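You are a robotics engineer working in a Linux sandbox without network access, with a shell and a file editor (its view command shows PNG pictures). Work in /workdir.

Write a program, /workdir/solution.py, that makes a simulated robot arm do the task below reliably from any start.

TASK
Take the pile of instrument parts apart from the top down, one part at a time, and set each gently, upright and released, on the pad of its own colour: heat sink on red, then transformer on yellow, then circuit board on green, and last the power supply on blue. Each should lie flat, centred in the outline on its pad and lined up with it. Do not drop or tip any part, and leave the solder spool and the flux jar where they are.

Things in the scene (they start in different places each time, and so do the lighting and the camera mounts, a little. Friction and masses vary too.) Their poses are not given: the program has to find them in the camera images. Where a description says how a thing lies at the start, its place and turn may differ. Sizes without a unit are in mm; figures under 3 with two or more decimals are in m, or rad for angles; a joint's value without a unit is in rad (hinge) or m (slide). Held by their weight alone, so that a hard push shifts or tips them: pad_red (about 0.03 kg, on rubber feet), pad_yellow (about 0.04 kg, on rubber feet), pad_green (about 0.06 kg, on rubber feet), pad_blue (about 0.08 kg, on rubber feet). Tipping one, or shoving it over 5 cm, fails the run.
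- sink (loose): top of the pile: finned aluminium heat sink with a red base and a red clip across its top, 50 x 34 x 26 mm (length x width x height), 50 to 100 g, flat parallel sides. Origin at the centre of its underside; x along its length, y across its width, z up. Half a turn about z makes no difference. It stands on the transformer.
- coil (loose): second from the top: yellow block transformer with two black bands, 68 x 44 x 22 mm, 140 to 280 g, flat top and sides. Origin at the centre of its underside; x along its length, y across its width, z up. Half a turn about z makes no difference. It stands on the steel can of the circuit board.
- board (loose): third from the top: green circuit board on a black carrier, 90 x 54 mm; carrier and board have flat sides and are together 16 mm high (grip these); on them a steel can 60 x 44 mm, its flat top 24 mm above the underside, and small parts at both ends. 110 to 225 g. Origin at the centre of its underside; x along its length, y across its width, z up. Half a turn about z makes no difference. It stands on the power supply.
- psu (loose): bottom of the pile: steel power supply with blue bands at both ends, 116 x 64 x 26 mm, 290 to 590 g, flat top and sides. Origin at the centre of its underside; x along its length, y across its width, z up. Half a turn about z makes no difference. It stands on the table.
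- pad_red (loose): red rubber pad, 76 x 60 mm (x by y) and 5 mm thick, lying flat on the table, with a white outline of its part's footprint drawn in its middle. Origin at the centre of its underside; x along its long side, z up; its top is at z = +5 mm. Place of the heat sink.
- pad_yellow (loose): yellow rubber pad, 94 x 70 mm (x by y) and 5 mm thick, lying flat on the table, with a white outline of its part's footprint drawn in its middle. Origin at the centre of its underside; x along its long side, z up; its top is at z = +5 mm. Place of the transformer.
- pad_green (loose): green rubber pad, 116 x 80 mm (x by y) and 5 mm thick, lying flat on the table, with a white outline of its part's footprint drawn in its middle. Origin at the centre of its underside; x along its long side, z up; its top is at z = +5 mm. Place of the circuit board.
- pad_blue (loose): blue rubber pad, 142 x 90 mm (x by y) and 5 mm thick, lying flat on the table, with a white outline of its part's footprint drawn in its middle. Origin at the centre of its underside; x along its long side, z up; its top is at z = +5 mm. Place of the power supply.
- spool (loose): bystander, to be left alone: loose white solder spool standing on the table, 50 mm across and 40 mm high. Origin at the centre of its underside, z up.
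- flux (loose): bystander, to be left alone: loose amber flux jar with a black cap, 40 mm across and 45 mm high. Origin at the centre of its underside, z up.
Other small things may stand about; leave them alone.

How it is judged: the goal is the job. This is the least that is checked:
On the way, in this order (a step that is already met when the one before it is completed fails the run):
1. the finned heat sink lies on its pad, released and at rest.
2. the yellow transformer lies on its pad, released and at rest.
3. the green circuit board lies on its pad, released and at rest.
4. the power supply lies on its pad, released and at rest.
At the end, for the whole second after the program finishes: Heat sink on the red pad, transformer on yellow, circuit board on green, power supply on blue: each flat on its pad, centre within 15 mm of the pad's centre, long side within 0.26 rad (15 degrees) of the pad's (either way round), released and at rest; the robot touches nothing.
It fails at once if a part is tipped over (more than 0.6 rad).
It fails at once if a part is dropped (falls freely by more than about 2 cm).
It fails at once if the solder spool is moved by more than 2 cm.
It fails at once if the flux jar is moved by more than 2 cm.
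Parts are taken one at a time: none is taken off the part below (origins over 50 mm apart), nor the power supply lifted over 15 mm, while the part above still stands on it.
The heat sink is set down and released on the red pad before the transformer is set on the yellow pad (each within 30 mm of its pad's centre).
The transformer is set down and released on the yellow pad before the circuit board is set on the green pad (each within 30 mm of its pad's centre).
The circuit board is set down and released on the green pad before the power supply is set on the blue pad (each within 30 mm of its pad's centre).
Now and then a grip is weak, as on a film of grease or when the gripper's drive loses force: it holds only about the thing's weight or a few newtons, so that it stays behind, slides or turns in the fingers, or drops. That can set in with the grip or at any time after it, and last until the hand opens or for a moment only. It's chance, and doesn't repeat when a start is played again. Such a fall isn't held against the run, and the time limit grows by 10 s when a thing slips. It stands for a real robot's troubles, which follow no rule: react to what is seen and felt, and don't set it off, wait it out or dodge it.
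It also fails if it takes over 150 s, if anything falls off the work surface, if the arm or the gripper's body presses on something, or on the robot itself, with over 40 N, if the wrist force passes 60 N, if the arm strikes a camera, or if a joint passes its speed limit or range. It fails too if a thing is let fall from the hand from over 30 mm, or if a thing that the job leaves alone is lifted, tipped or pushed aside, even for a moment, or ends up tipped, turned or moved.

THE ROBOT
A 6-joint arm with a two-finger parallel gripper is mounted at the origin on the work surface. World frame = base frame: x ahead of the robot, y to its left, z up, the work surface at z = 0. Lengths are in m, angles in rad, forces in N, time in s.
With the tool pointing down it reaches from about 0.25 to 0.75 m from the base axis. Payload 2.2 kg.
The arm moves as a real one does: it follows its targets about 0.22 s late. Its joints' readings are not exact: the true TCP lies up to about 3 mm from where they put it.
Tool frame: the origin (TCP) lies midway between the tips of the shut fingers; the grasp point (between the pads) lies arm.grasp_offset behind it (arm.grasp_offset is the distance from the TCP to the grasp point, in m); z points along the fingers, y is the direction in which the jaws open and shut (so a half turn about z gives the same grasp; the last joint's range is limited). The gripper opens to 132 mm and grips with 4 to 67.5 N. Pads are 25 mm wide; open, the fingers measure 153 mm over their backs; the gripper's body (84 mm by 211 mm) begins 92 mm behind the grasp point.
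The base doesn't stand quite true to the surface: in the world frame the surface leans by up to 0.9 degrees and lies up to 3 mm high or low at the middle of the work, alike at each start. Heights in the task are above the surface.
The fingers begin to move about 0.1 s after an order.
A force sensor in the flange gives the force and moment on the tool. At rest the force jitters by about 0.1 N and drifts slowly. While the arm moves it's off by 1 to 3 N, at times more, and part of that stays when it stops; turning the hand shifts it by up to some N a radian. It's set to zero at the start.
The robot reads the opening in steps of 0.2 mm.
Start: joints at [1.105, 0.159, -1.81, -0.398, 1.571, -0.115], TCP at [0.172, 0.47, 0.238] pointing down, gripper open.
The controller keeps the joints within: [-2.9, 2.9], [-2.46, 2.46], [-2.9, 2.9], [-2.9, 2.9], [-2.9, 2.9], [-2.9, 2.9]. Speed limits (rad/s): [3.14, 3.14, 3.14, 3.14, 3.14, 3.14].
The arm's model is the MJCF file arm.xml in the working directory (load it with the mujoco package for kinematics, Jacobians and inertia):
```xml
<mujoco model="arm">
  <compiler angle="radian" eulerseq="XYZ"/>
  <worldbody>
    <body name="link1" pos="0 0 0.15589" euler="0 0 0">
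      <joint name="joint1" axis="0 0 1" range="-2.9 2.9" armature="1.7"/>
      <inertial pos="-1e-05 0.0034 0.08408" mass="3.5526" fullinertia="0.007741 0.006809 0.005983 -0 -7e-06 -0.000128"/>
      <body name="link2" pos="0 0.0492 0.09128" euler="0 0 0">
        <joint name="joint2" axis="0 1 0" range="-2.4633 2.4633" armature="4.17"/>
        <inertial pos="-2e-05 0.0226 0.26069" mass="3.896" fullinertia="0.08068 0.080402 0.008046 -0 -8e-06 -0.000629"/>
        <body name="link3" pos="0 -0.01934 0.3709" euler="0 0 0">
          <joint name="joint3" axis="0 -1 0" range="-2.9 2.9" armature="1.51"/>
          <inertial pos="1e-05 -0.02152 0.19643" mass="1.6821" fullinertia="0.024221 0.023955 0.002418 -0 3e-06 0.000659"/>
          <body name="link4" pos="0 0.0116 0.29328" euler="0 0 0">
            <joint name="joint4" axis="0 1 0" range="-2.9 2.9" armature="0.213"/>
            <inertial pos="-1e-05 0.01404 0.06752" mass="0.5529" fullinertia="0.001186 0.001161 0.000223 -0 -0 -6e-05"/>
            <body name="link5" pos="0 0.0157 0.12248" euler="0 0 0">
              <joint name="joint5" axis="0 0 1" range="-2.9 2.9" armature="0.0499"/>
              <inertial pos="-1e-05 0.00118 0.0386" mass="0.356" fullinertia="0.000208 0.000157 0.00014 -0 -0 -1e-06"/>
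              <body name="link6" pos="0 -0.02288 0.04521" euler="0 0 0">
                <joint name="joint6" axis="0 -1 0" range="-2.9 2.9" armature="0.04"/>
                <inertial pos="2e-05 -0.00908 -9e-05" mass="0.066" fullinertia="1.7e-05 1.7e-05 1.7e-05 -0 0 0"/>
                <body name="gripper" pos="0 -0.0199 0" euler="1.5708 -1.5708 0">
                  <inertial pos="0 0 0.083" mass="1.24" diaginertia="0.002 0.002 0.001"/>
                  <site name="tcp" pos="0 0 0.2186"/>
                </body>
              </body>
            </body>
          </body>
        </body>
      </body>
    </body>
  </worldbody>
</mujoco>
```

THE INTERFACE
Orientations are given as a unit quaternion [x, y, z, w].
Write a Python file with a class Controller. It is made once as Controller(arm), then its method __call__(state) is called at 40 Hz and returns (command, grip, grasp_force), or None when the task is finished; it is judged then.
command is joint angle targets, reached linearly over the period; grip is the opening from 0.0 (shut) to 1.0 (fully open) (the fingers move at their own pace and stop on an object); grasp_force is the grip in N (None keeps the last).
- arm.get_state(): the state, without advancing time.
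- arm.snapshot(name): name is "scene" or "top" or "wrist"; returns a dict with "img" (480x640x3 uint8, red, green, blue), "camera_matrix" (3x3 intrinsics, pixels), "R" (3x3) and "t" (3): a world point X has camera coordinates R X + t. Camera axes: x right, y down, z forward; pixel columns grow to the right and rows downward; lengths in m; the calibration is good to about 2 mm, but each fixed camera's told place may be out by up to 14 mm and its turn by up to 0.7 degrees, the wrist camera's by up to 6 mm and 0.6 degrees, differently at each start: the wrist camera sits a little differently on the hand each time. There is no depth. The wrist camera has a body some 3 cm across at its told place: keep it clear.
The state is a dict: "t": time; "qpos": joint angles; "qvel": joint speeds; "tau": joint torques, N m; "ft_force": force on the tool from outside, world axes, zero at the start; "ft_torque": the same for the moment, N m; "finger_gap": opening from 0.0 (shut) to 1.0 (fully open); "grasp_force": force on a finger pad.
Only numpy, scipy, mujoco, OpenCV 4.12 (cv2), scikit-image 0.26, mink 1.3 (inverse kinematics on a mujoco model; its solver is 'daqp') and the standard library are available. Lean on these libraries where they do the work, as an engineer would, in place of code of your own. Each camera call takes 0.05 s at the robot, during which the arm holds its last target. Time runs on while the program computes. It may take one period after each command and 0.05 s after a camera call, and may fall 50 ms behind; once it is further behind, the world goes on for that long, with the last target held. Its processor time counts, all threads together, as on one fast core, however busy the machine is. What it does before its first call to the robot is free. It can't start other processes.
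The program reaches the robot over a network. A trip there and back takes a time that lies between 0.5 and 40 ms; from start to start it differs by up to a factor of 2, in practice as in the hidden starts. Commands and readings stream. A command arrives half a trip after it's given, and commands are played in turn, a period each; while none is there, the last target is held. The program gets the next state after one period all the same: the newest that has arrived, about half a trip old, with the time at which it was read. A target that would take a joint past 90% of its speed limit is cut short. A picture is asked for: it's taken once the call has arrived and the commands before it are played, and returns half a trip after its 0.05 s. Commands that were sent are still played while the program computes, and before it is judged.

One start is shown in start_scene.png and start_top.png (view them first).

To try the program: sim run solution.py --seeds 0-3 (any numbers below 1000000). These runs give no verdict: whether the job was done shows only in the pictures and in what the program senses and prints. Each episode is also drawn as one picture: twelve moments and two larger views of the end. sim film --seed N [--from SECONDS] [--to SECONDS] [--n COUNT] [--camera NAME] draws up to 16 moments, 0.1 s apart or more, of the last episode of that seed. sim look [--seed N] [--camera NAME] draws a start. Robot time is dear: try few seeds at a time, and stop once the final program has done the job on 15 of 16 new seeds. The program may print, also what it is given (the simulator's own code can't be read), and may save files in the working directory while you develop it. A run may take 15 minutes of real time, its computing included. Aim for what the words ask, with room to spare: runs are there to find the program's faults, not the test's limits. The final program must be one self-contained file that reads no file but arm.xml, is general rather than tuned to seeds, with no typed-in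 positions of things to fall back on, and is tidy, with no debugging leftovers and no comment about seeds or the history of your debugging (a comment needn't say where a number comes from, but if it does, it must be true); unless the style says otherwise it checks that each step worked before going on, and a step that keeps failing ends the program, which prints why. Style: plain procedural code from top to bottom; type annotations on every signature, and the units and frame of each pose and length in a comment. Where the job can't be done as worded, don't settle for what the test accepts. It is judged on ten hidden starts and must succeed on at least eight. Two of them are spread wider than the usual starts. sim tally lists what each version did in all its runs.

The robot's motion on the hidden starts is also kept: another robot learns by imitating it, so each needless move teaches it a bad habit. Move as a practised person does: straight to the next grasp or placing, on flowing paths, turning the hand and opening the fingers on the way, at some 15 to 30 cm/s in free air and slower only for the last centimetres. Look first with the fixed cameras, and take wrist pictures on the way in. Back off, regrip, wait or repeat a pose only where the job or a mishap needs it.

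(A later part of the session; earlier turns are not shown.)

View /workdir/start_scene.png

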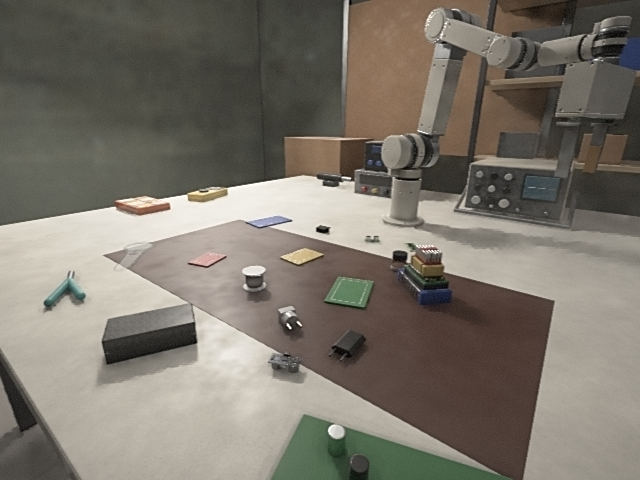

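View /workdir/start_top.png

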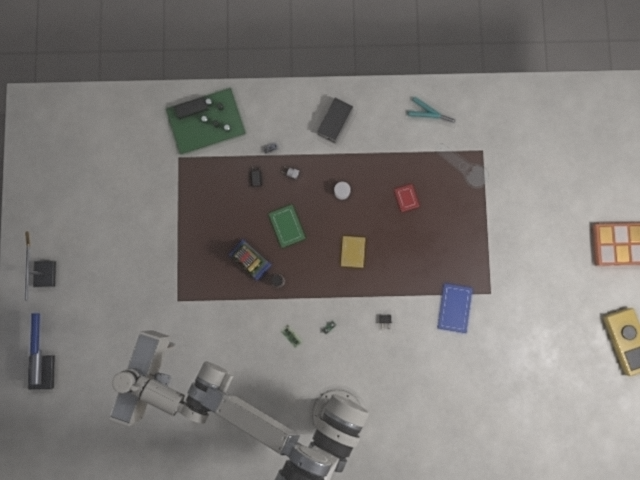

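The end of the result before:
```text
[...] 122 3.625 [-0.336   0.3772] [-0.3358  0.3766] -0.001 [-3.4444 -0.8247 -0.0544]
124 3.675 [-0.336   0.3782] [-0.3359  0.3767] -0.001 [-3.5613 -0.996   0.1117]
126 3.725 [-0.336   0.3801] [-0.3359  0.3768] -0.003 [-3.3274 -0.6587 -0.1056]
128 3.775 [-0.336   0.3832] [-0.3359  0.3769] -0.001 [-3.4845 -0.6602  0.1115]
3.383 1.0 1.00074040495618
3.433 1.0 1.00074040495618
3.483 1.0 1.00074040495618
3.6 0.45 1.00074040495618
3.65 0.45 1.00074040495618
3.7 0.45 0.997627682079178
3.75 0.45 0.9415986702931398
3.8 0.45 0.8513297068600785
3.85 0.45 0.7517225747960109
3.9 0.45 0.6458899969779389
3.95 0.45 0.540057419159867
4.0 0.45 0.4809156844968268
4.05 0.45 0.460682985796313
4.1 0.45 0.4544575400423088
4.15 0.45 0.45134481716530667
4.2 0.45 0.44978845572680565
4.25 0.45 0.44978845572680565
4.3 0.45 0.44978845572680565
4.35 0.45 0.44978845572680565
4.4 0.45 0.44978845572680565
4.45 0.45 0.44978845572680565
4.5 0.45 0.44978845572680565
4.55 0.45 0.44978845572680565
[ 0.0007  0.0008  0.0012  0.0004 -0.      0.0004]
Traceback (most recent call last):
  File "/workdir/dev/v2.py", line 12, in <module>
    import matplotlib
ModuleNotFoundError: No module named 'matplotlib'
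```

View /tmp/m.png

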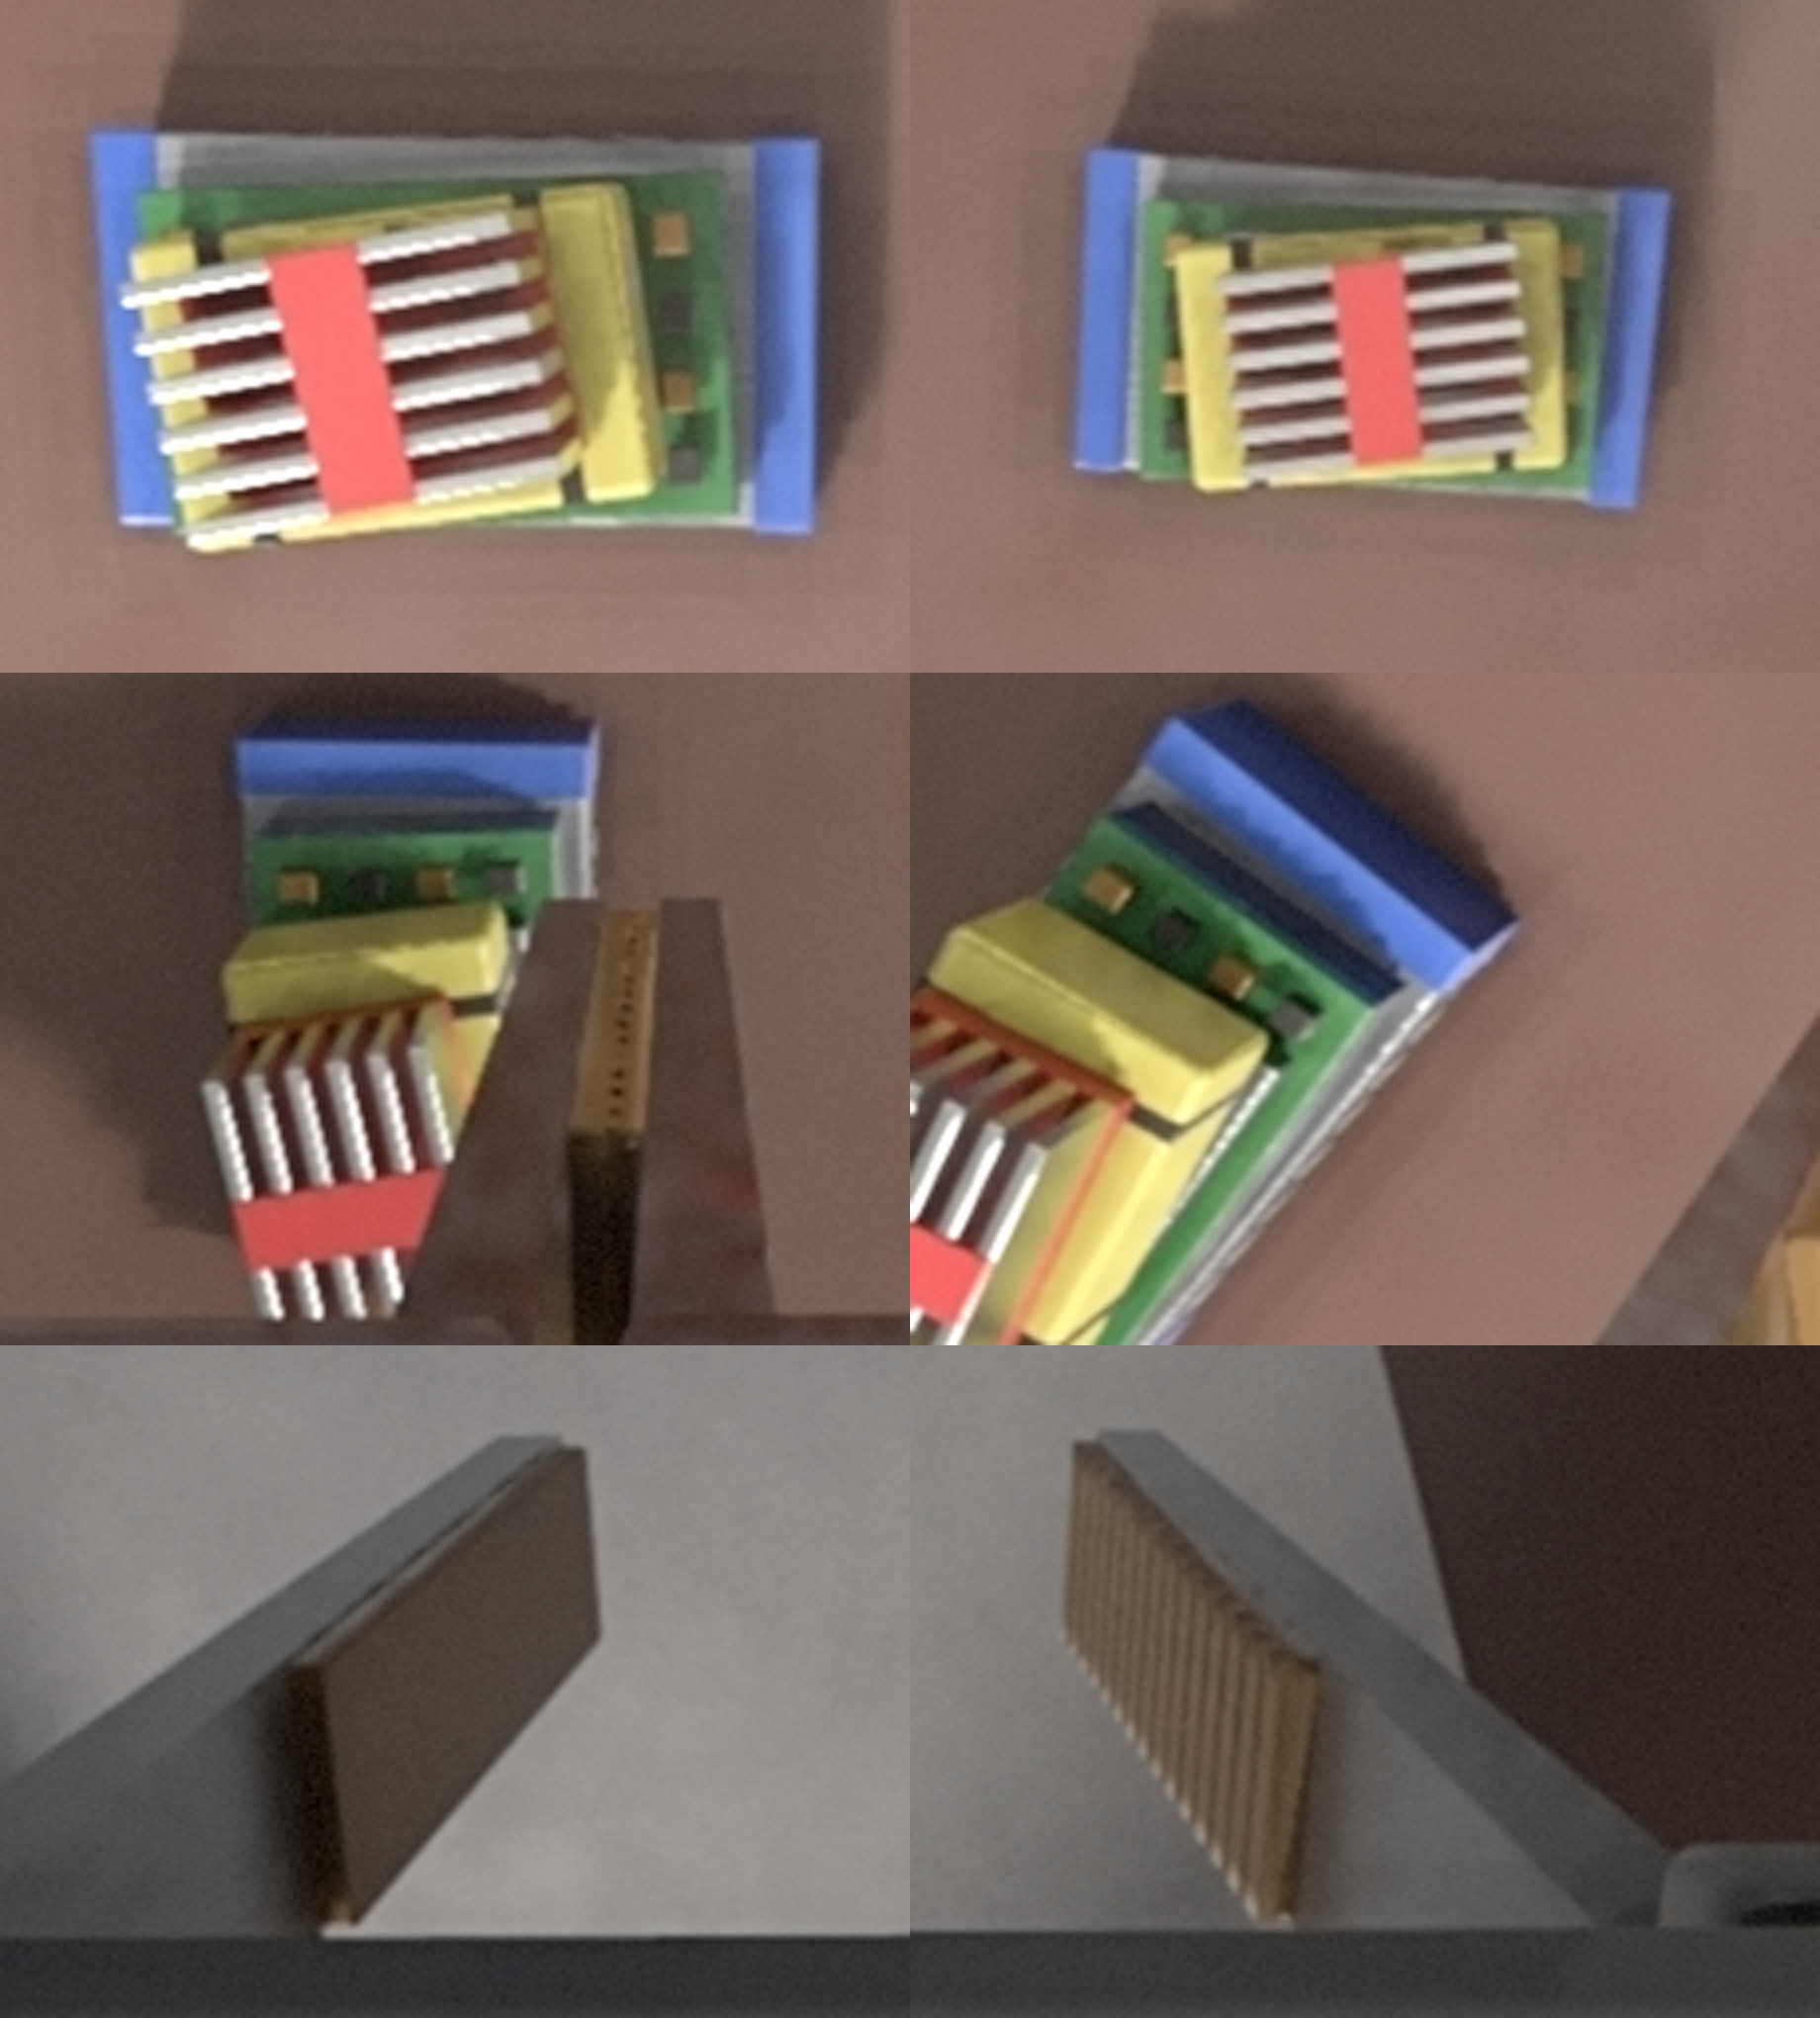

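```bash
cd /workdir; for s in $(seq 10 49); do p=$(sim look --seed $s --camera wrist | awk '{print $2}'); mv $p dev/looks/wrist_$s.png; done; python -c "
import cv2,numpy as np
a=[cv2.imread(f'dev/looks/wrist_{i}.png')[220:] for i in range(10,31)]
cv2.imwrite('/tmp/m.png',np.vstack([np.hstack(a[i:i+3]) for i in range(0,21,3)]))"
```

View /tmp/m.png

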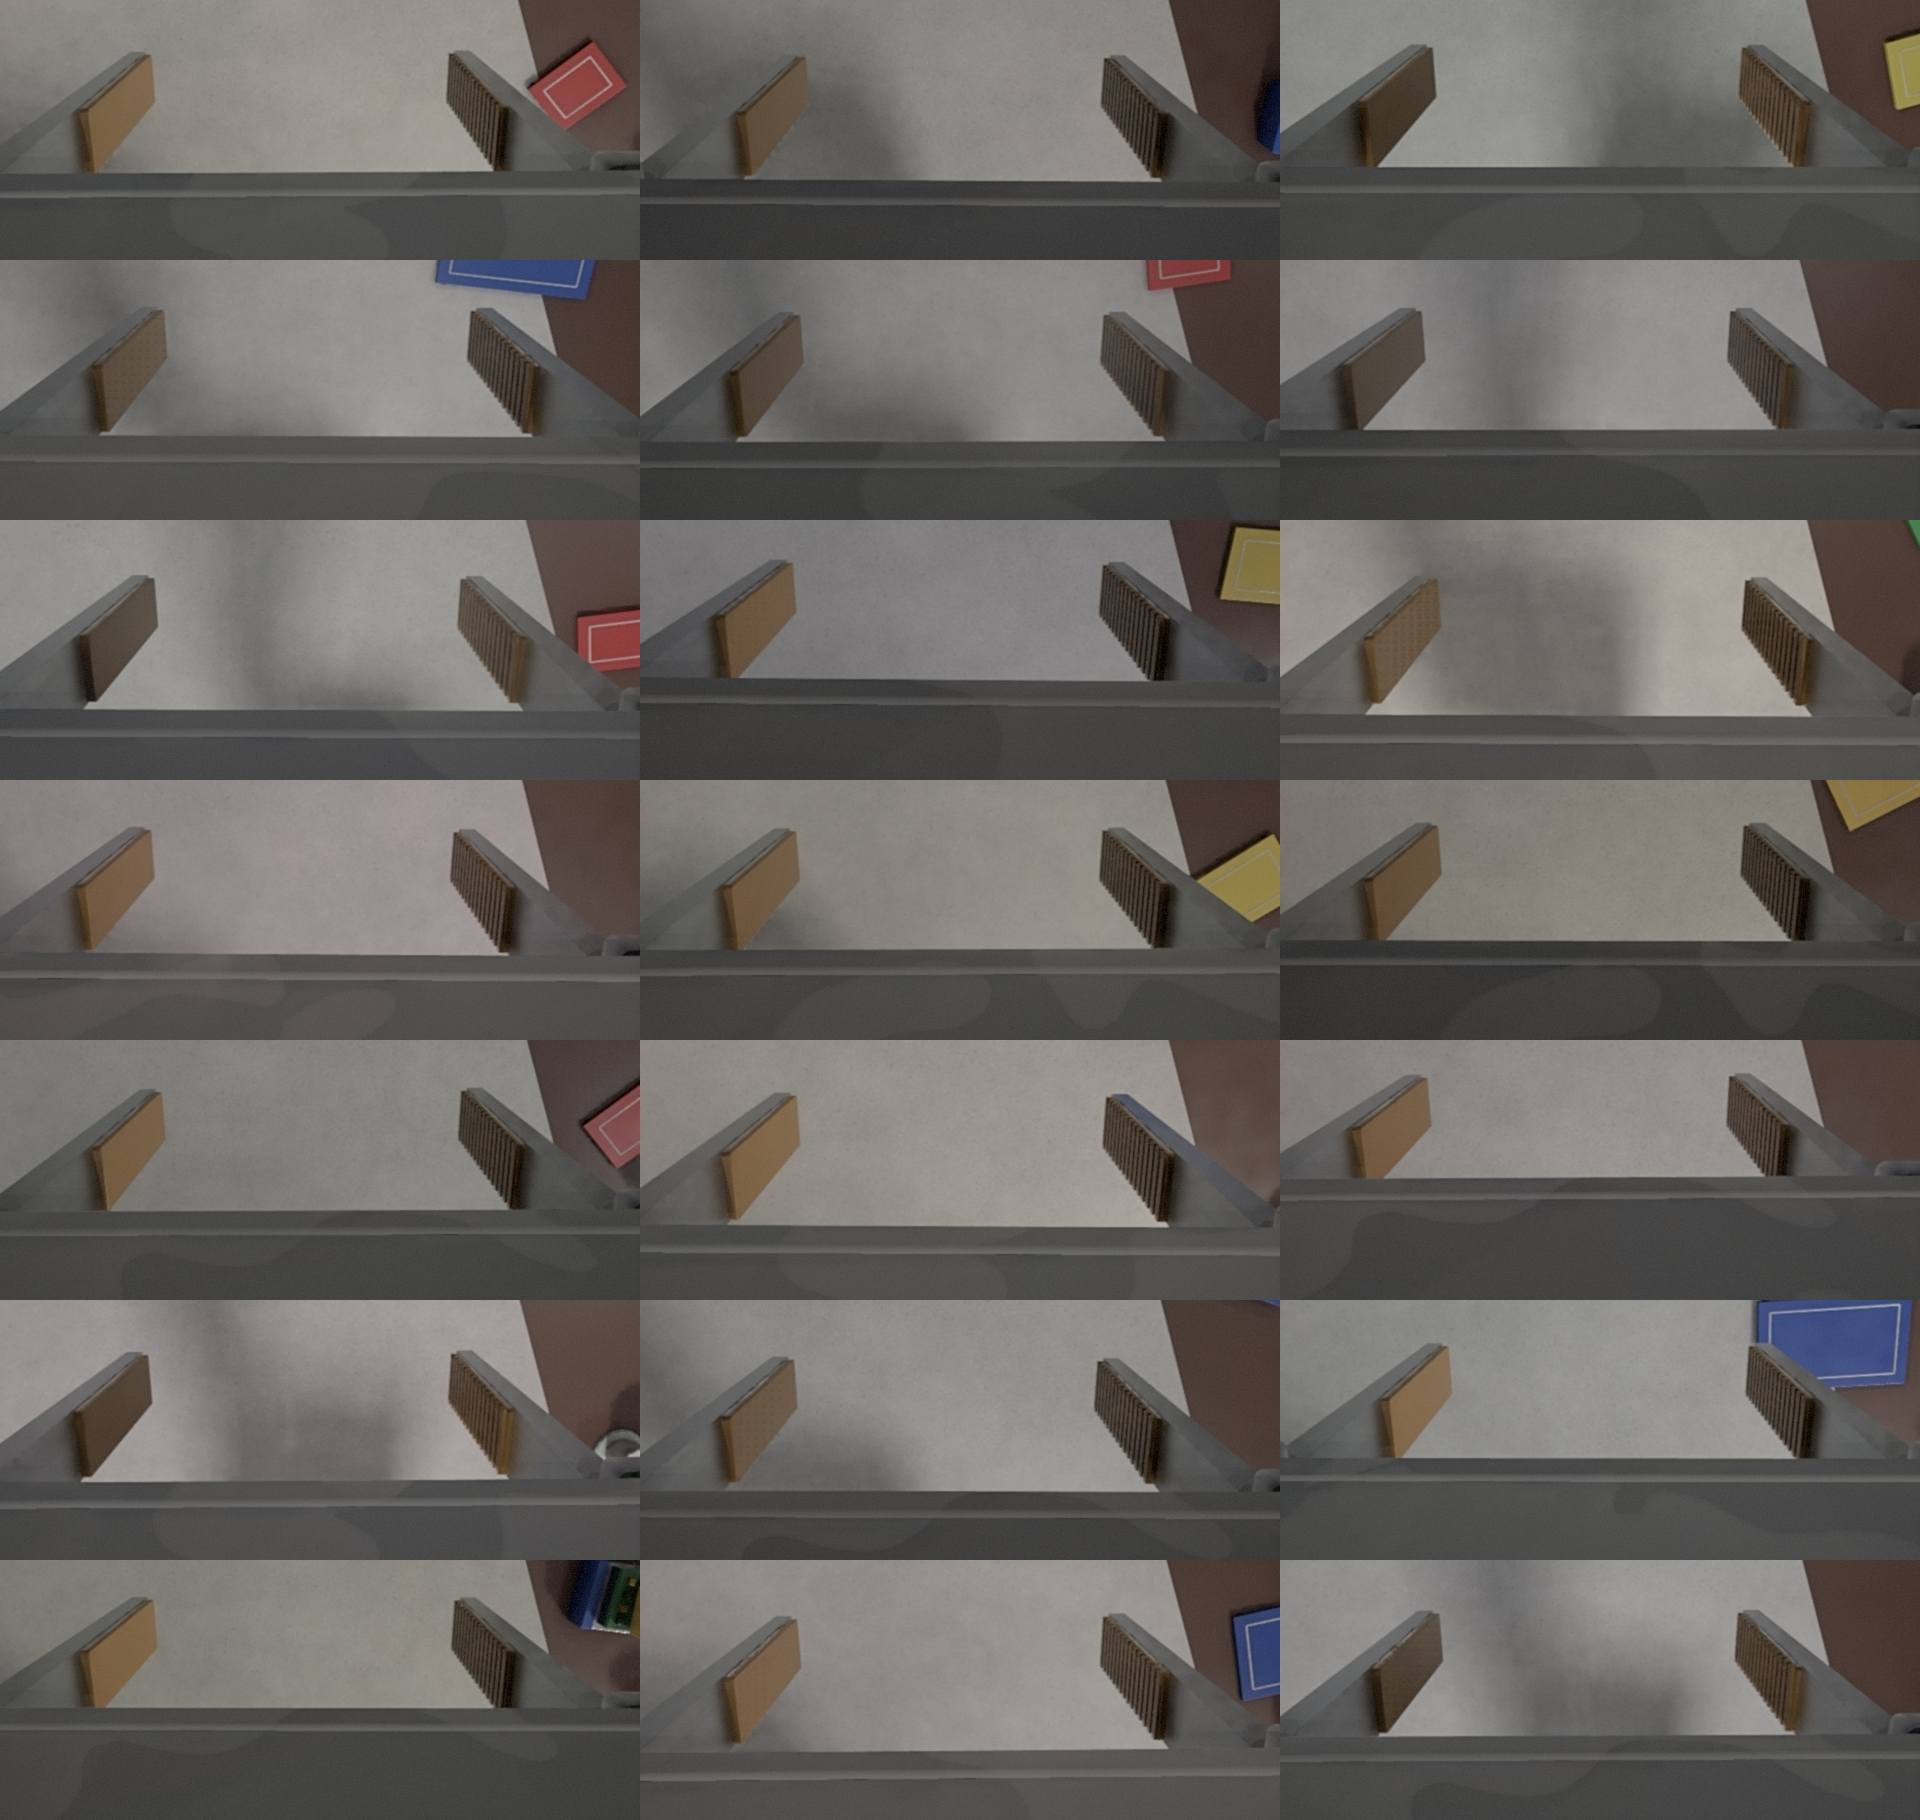

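```bash
cd /workdir; cat > dev/vis.py <<'E'
import itertools
from typing import NamedTuple
import cv2
import numpy as np
from scipy.spatial.transform import Rotation
cv2.setNumThreads(1)
RED, YELLOW, GREEN, BLUE, PALE, TAN, DARK = range(7)

def make_pose(shift, turn=(0,0,0)):
    pose=np.eye(4); pose[:3,:3]=Rotation.from_rotvec(turn).as_matrix(); pose[:3,3]=shift; return pose
def yaw_of(p): return np.arctan2(p[1,0],p[0,0])
class View(NamedTuple):
    image: np.ndarray
    lens: np.ndarray
    pose: np.ndarray
    hidden: np.ndarray

def edge(start,end,inward,cue,drop=0.0,spacing=3.0):
    start,end=np.array(start,float),np.array(end,float)
    length=np.linalg.norm(end-start); n=max(2,round(length/spacing))
    pts=start+np.outer((np.arange(n)+0.5)/n,end-start)
    rest=np.r_[inward,(end-start)/length,drop/1000,cue]
    return np.c_[pts/1000,np.tile(rest,(n,1))]
def mirrored(*edges):
    e=np.vstack(edges)
    return np.vstack([e*np.r_[np.tile([sx,sy,1],3),1,1] for sx in (1,-1) for sy in (1,-1)])
def outline(x,y,z,cue,drop=0.0,sign=1,spacing=3.0,corner=0.0):
    return mirrored(edge((x,0,z),(x,y-corner,z),(-sign,0,0),cue,drop,spacing),edge((0,y,z),(x-corner,y,z),(0,-sign,0),cue,drop,spacing))
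def cue_map(rgb,cue):
    r,g,b=rgb[...,0],rgb[...,1],rgb[...,2]
    if cue==RED: return r-np.maximum(g,b)
    if cue==YELLOW: return np.minimum(r,g)-b
    if cue==GREEN: return g-np.maximum(r,b)
    if cue==BLUE: return b-np.maximum(r,g)
    if cue==PALE: return 0.5*b
    if cue==TAN: return 2*(r-b)
    return -0.5*g
def cue_image(view,cue):
    rgb=view.image
    return cue_map(rgb,cue)
def project(lens,pose,pts):
    c=(pts@pose[:3,:3].T+pose[:3,3])@lens.T
    return c[...,:2]/c[...,2:]
def silhouette(edges,pose):
    eye=np.linalg.inv(pose)[:3,3]
    pts=edges[:,:3].copy()
    facing=np.einsum('ij,ij->i',eye-pts,edges[:,3:6])<0
    pts[:,2]-=facing*edges[:,9]
    return pts
def sample(view,edges,uv):
    """uv (N, M, 2)"""
    uv=uv.astype(np.float32)
    rgb=cv2.remap(view.image,uv,None,cv2.INTER_LINEAR,borderMode=cv2.BORDER_CONSTANT,borderValue=(np.nan,)*3)
    out=np.empty(uv.shape[:2],np.float32)
    for cue in np.unique(edges[:,10]):
        k=edges[:,10]==cue; out[k]=cue_map(rgb[k],cue)
    return out,rgb
def fit(view,edges,start,guess,sigma,reaches=(5,3,2),strong=8.0):
    pose=start; w0=1/np.array(sigma,float)
    for reach in reaches:
        seen=view.pose@pose
        pts=silhouette(edges,seen)
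        uv=project(view.lens,seen,pts)
        along=project(view.lens,seen,pts+1e-4*edges[:,6:9])-uv
        inward=project(view.lens,seen,pts+1e-4*edges[:,3:6])-uv
        nrm=along[:,::-1]*[1,-1]; nrm/=np.linalg.norm(nrm,axis=1,keepdims=True)
        nrm*=np.sign(np.einsum('ij,ij->i',nrm,inward))[:,None]
        steps=np.arange(-reach-1.5,reach+1.6,0.5)
        prof,rgb=sample(view,edges,uv[:,None]+steps[:,None]*nrm[:,None])
        slope=(prof[:,4:]-prof[:,:-4])/2; at=steps[2:-2]
        vis=np.isfinite(slope).all(1); slope=np.nan_to_num(slope)
        k=1+np.argmax(slope[:,1:-1],1); i=np.arange(len(k))
        a,b,c=slope[i,k-1],slope[i,k],slope[i,k+1]
        peak=vis&(b>=a)&(b>=c)
        off=at[k]+0.25*np.clip((c-a)/np.maximum(2*b-a-c,1e-3),-1,1)
        wt=peak*np.clip(b/strong-0.3,0,1)
        J=np.stack([np.einsum('ij,ij->i',project(view.lens,seen@make_pose(d[:3],d[3:]),pts)-uv,nrm) for d in 1e-5*np.eye(6)],1)/1e-5
        rel=np.linalg.inv(guess)@pose; now=np.r_[rel[:3,3],Rotation.from_matrix(rel[:3,:3]).as_rotvec()]
        step=np.zeros(6)
        for scale in (reach,reach/2,1.0,0.7):
            w=wt/(1+((off-J@step)/scale)**2)**2/2.0**2
            H=J.T@(J*w[:,None])+np.diag(w0**2)
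            step=np.linalg.solve(H,J.T@(w*off)-w0**2*now)
        pose=pose@make_pose(step[:3],step[3:])
    res=off-J@step
    good=(wt>0.3)&(abs(res)<1.2)
    return pose,dict(support=good.sum()/max(vis.sum(),1),vis=vis.mean(),sd=np.sqrt(np.diag(np.linalg.inv(H))),res=res,good=good,uv=uv,nrm=nrm,off=off,b=b,visible=vis)
def draw(img,info,z=3,crop=True):
    im=cv2.resize(np.nan_to_num(img).astype('u1')[...,::-1],None,fx=z,fy=z,interpolation=cv2.INTER_CUBIC)
    for p,g,v in zip(info['uv'],info['good'],info['visible']):
        cv2.circle(im,tuple(((p+0.5)*z-0.5).round().astype(int)),2,(0,255,0) if g else (255,0,255) if v else (0,0,0),-1)
    return im
E
cat > dev/t_f.py <<'E'
import sys; sys.path.insert(0,'dev')
from vis import *
import pickle,glob,mujoco
np.set_printoptions(precision=2,suppress=True,linewidth=200)
d=pickle.load(open('dev/data/start_1bcba6.pkl','rb')); w=d['wrist']
m=mujoco.MjModel.from_xml_path('arm.xml');dd=mujoco.MjData(m);dd.qpos[:]=d['state']['qpos'];mujoco.mj_kinematics(m,dd)
T=np.eye(4);T[:3,:3]=dd.site_xmat[0].reshape(3,3);T[:3,3]=dd.site_xpos[0]
C=np.eye(4);C[:3,:3]=w['R'];C[:3,3]=w['t']; M=C@T; K=w['camera_matrix']
ims=[cv2.imread(f)[...,::-1] for f in sorted(glob.glob('dev/looks/wrist_*.png'))]
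# body edge row and tip corners per image
rows=[]
for im in ims:
    g=im[370:430,250:380,1].astype(float).mean(1); rows.append(370.5+np.argmin(np.diff(g)))
print(np.mean(rows),np.std(rows))
av=np.mean(ims,0).astype('u1')[...,::-1].copy()
for s in (1,-1):
    for x in (12.5,-12.5):
        for z in (0,-50):
            p=project(K,M,np.array([x,66*s,z])/1000); print(x,s,z,p); cv2.circle(av,tuple(p.round().astype(int)),1,(0,0,255),-1)
for x,z in ((42,-103.5),(42,-115),(30,-103.5),(20,-103.5),(12.5,-103.5)): print(x,z,project(K,M,np.array([x,0,z])/1000))
cv2.imwrite('/tmp/m.png',cv2.resize(av[240:],None,fx=3,fy=3))
E
python dev/t_f.py
```

View /tmp/m.png

```text
391.0 14.028542333400146
12.5 1 0 [460.75 262.89]
12.5 1 -50 [505.23 303.49]
-12.5 1 0 [457.   316.07]
-12.5 1 -50 [498.87 371.11]
12.5 -1 0 [161.48 262.94]
12.5 -1 -50 [113.9  303.56]
-12.5 -1 0 [165.5  316.12]
-12.5 -1 -50 [120.73 371.19]
42 -103.5 [305.72 262.64]
42 -115 [304.4  279.32]
30 -103.5 [306.   315.66]
20 -103.5 [306.22 357.78]
12.5 -103.5 [306.38 388.23]
```

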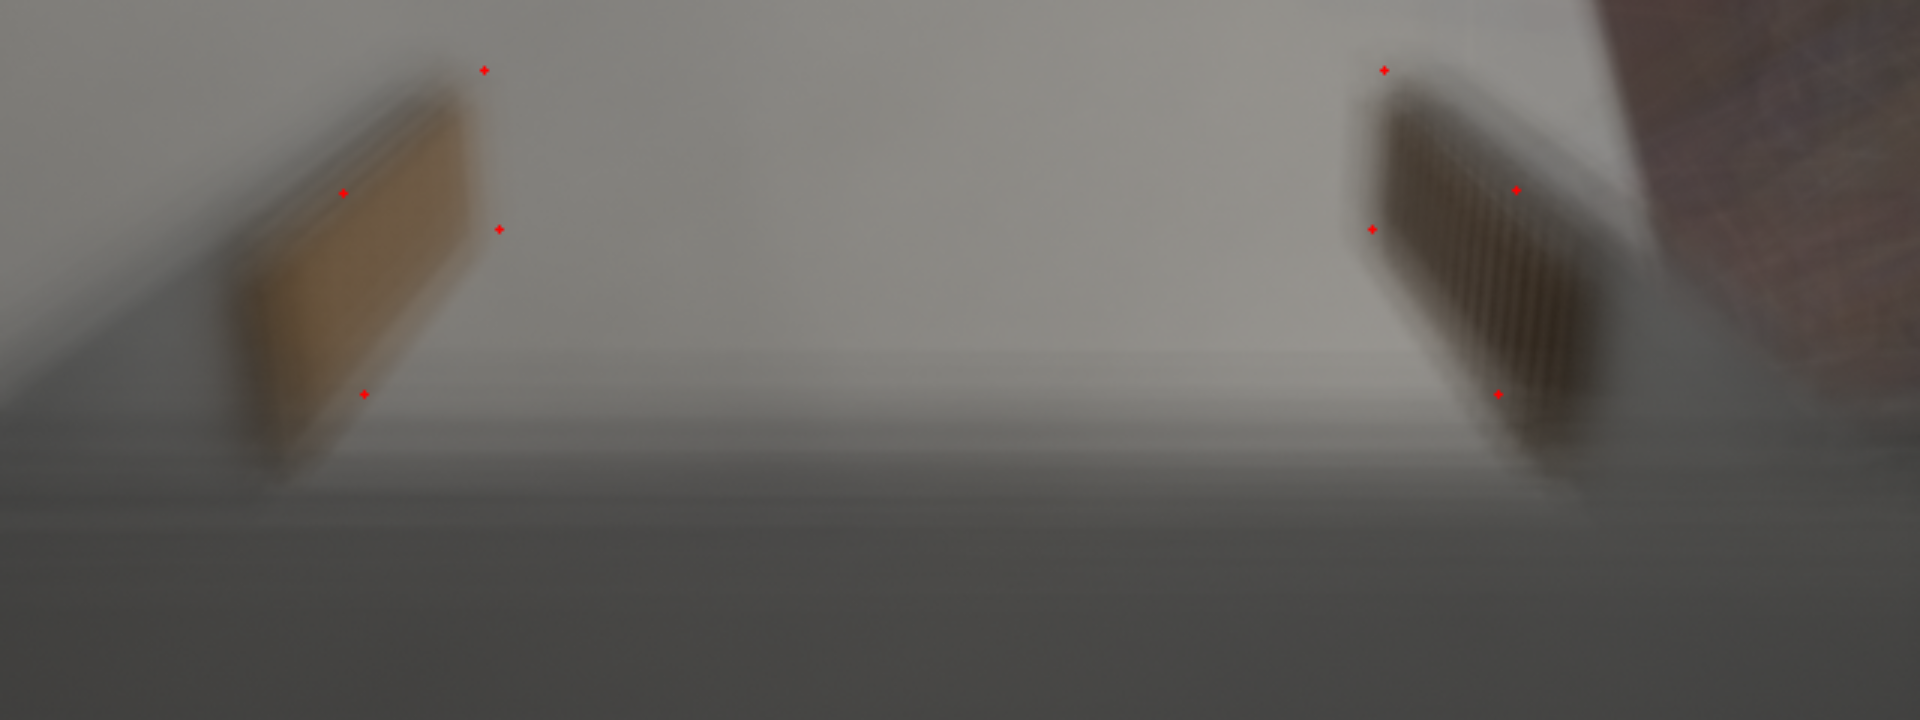

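```bash
cd /workdir; cat >> dev/vis.py <<'E'
def grid(*axes):
    """axes: (half range, step) for x,y,z,rx,ry,rz"""
    vals=[np.arange(-round(h/s),round(h/s)+1)*s if h else [0.0] for h,s in axes]
    g=np.array(np.meshgrid(*vals,indexing='ij')).reshape(6,-1).T
    T=np.tile(np.eye(4),(len(g),1,1)); T[:,:3,3]=g[:,:3]; T[:,:3,:3]=Rotation.from_rotvec(g[:,3:]).as_matrix(); return T
def scores(view,edges,poses,delta,cap=25.0):
    pts=silhouette(edges,view.pose@poses[len(poses)//2])
    P=(view.lens@view.pose[:3]@poses).astype(np.float32)
    tot=np.zeros(len(poses),np.float32)
    for cue in np.unique(edges[:,10]):
        k=edges[:,10]==cue; im=cue_map(view.image,cue); n=k.sum()
        X=np.c_[np.vstack([pts[k]+delta*edges[k,3:6],pts[k]-delta*edges[k,3:6]]),np.ones(2*n)].astype(np.float32).T
        w=P[:,2]@X
        v=cv2.remap(im,P[:,0]@X/w,P[:,1]@X/w,cv2.INTER_NEAREST,borderValue=np.nan)
        tot+=np.nan_to_num(np.clip((v[:,:n]-v[:,n:])/cap,-1,1),nan=0.2).sum(1)
    return tot/len(edges)
E
cat > dev/t_f.py <<'E'
import sys; sys.path.insert(0,'dev')
from vis import *
import pickle,glob,mujoco,time
np.set_printoptions(precision=2,suppress=True,linewidth=200)
d=pickle.load(open('dev/data/start_1bcba6.pkl','rb')); w=d['wrist']
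m=mujoco.MjModel.from_xml_path('arm.xml');dd=mujoco.MjData(m);dd.qpos[:]=d['state']['qpos'];mujoco.mj_kinematics(m,dd)
T=np.eye(4);T[:3,:3]=dd.site_xmat[0].reshape(3,3);T[:3,3]=dd.site_xpos[0]
C=np.eye(4);C[:3,:3]=w['R'];C[:3,3]=w['t']; M=C@T; K=w['camera_matrix']
ims=[cv2.imread(f)[...,::-1].astype('f4') for f in sorted(glob.glob('dev/looks/wrist_*.png'))]
def fingers(zt=-4,hw=11.5,hg=66.0):
    E=[]
    for s in (1,-1):
        E+=[edge((-hw+2,s*hg,zt),(hw-2,s*hg,zt),(0,0,-1),TAN,spacing=1.5),edge((-hw,s*hg,zt-2),(-hw,s*hg,zt-45),(1,0,0),TAN,spacing=2),
            edge((hw,s*(hg+2),zt-2),(hw,s*(hg+2),zt-45),(-1,0,0),TAN,spacing=2)]
    return np.vstack(E)
E=fingers(); cam=np.linalg.inv(M)[:3,3]; piv=make_pose(cam); Ec=E.copy(); Ec[:,:3]-=cam
R=[];res=[];out=[]
for im in ims:
    t=time.time();v=View(im,K,M,None); G=piv@grid((.009,.001),(.009,.001),(.006,.002),(0,1),(0,1),(0,1))
    s=scores(v,Ec,G,.001); p,info=fit(v,Ec,G[s.argmax()],piv,[.004]*3+[.006]*3)
    r=np.linalg.inv(piv)@p; R.append(np.r_[r[:3,3]*1000,np.degrees(Rotation.from_matrix(r[:3,:3]).as_rotvec()),(p@np.r_[-cam,1])[:3]*1000]); res.append(np.where(info['b']>3,info['res'],np.nan))
    print(R[-1],s.max().round(2),round(info['support'],2),round(time.time()-t,3)); out.append(draw(im,info)[750:1250,150:1750])
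print(np.mean(R,0),np.std(R,0),info['sd']*1000); print(np.nanmedian(res,0))
cv2.imwrite('/tmp/m.png',np.vstack(out[:4]))
E
python dev/t_f.py
```

View /tmp/m.png

```text
[-4.2  -3.45  0.52  0.06 -0.05  0.07 -4.38 -3.75  0.45] 0.75 0.5 0.02
[-4.6   0.96  3.72 -0.11 -0.06  0.08 -4.81  1.26  3.65] 0.68 0.6 0.042
[ 1.62 -1.67 -3.12  0.03  0.03  0.06  1.71 -1.83 -3.09] 0.84 0.95 0.04
[ 0.08  2.12 -1.25 -0.08  0.01 -0.    0.13  2.41 -1.23] 0.73 0.7 0.044
[-2.46  0.25 -0.22  0.02 -0.04 -0.04 -2.6   0.23 -0.27] 0.64 0.59 0.048
[ 0.47 -5.94 -2.52  0.17 -0.02  0.06  0.41 -6.6  -2.55] 0.55 0.61 0.05
[-3.21 -1.95 -1.73 -0.04 -0.08  0.13 -3.5  -1.98 -1.83] 0.66 0.89 0.05
[ 3.15 -1.95 -1.77  0.01  0.06  0.05  3.37 -2.04 -1.7 ] 0.77 0.5 0.051
[-3.48 -0.28 -2.24 -0.03 -0.05  0.07 -3.66 -0.26 -2.3 ] 0.82 0.92 0.048
[-1.21 -3.94  1.18  0.01  0.02  0.17 -1.15 -4.19  1.2 ] 0.76 0.6 0.05
[-0.16 -0.43 -1.97  0.08  0.   -0.07 -0.16 -0.63 -1.98] 0.69 0.52 0.05
[ 1.77 -0.43 -0.21 -0.01  0.03  0.    1.86 -0.38 -0.18] 0.65 0.45 0.049
[-1.84  0.36  2.03  0.01  0.01 -0.04 -1.81  0.36  2.04] 0.76 0.5 0.053
[-1.26 -0.15 -3.44  0.   -0.09 -0.   -1.56 -0.15 -3.54] 0.78 0.51 0.055
[ 4.22 -4.93  1.95  0.16  0.13  0.01  4.68 -5.49  2.1 ] 0.76 0.55 0.045
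[-2.41 -4.33  0.14  0.23 -0.03 -0.05 -2.52 -5.06  0.09] 0.83 0.96 0.043
[-4.55 -2.32 -0.35  0.05 -0.08  0.06 -4.82 -2.57 -0.45] 0.74 0.54 0.041
[ 0.4   2.69  2.88 -0.12  0.03 -0.01  0.52  3.11  2.93] 0.79 0.52 0.036
[ 2.7  -3.02  2.88  0.03  0.11  0.1   3.1  -3.22  3.02] 0.74 0.51 0.035
[-3.3  -0.02 -2.14  0.15 -0.05 -0.21 -3.49 -0.28 -2.21] 0.79 0.66 0.042
[-2.98 -1.1   3.1   0.05 -0.01 -0.02 -3.01 -1.25  3.09] 0.82 0.96 0.044
[ 1.88  3.6  -0.02 -0.11  0.07 -0.04  2.13  4.01  0.07] 0.8 0.63 0.041
[ 0.41 -2.06 -1.05  0.04  0.02  0.06  0.47 -2.26 -1.03] 0.77 0.51 0.05
[ 4.42 -0.47  0.29  0.04  0.13 -0.03  4.87 -0.59  0.44] 0.76 0.46 0.063
[-3.36 -2.67  0.5   0.02 -0.08  0.05 -3.64 -2.8   0.4 ] 0.79 0.57 0.039
[-3.49  0.57  2.68 -0.02 -0.04  0.04 -3.64  0.59  2.63] 0.76 0.68 0.044
[ 0.65  1.3   2.93  0.01  0.09 -0.04  0.95  1.32  3.03] 0.7 0.57 0.049
[-1.2  -1.98  4.49 -0.03  0.04  0.14 -1.05 -2.03  4.54] 0.74 0.51 0.044
[-2.76 -0.13 -0.43 -0.04 -0.05  0.07 -2.94 -0.07 -0.49] 0.75 0.84 0.045
[ 1.84  1.52  0.16 -0.05  0.03 -0.04  1.94  1.73  0.2 ] 0.74 0.52 0.049
[-0.98 -4.17  3.27  0.04  0.01  0.15 -0.95 -4.5   3.28] 0.75 0.5 0.051
[ 2.67 -0.83 -2.94  0.01 -0.   -0.02  2.67 -0.85 -2.94] 0.76 0.52 0.048
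[-0.54 -2.84  0.42  0.09  0.01  0.02 -0.51 -3.17  0.42] 0.81 0.87 0.048
[ 3.93 -0.94 -0.07 -0.05  0.13  0.13  4.38 -0.91  0.08] 0.79 0.71 0.048
[-1.11 -4.28 -2.79  0.07 -0.07  0.06 -1.35 -4.58 -2.88] 0.77 0.54 0.05
[-2.76 -0.93  2.81 -0.06 -0.05  0.08 -2.94 -0.82  2.75] 0.79 0.55 0.045
[ 3.45 -0.97 -0.97  0.06  0.1  -0.03  3.8  -1.13 -0.86] 0.72 0.55 0.046
[ 1.69 -0.97  4.19 -0.05  0.1   0.11  2.03 -0.93  4.31] 0.8 0.54 0.043
[ 5.   -4.04  2.19  0.05  0.16  0.13  5.55 -4.39  2.38] 0.72 0.51 0.079
[ 2.17  1.26 -0.76 -0.    0.05 -0.06  2.33  1.34 -0.71] 0.73 0.51 0.082
[-0.23 -1.21  0.31  0.02  0.01  0.03 -0.19 -1.31  0.32] [2.72 2.15 2.19 0.07 0.07 0.08 2.93 2.37 2.22] [0.96 1.21 1.49 5.25 5.49 5.33]
[-0.31 -0.06 -0.13 -0.15  0.13 -0.25  0.03 -0.32 -0.07  0.28  0.19  0.15  0.46 -0.29 -0.26 -0.5  -0.24 -0.35 -0.53 -0.48 -0.46 -0.23 -0.21 -0.07 -0.33 -0.12 -0.14 -0.33 -0.3  -0.26 -0.45 -0.1  -0.42
 -0.29 -0.41 -0.23 -0.42 -0.36 -0.5  -0.42 -0.23 -0.23 -0.4  -0.17 -0.19  0.1   0.03 -0.06  0.09  0.13  0.13  0.25  0.21  0.11  0.42  0.23  0.14 -0.03 -0.04 -0.01  0.03 -0.04  0.01 -0.03  0.05 -0.01
  0.01  0.02 -0.02 -0.09  0.17  0.11  0.04  0.07  0.1   0.11  0.02  0.11  0.09 -0.01 -0.04  0.04  0.09  0.06  0.1   0.01 -0.04 -0.02  0.02  0.04  0.02  0.01  1.97  0.71  1.09  1.35  1.03  1.2   1.46
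  1.6   1.72  2.17  1.86  2.2   2.22  2.21  2.22  2.22  2.22  2.22  2.21  2.21  2.21  2.22]
```

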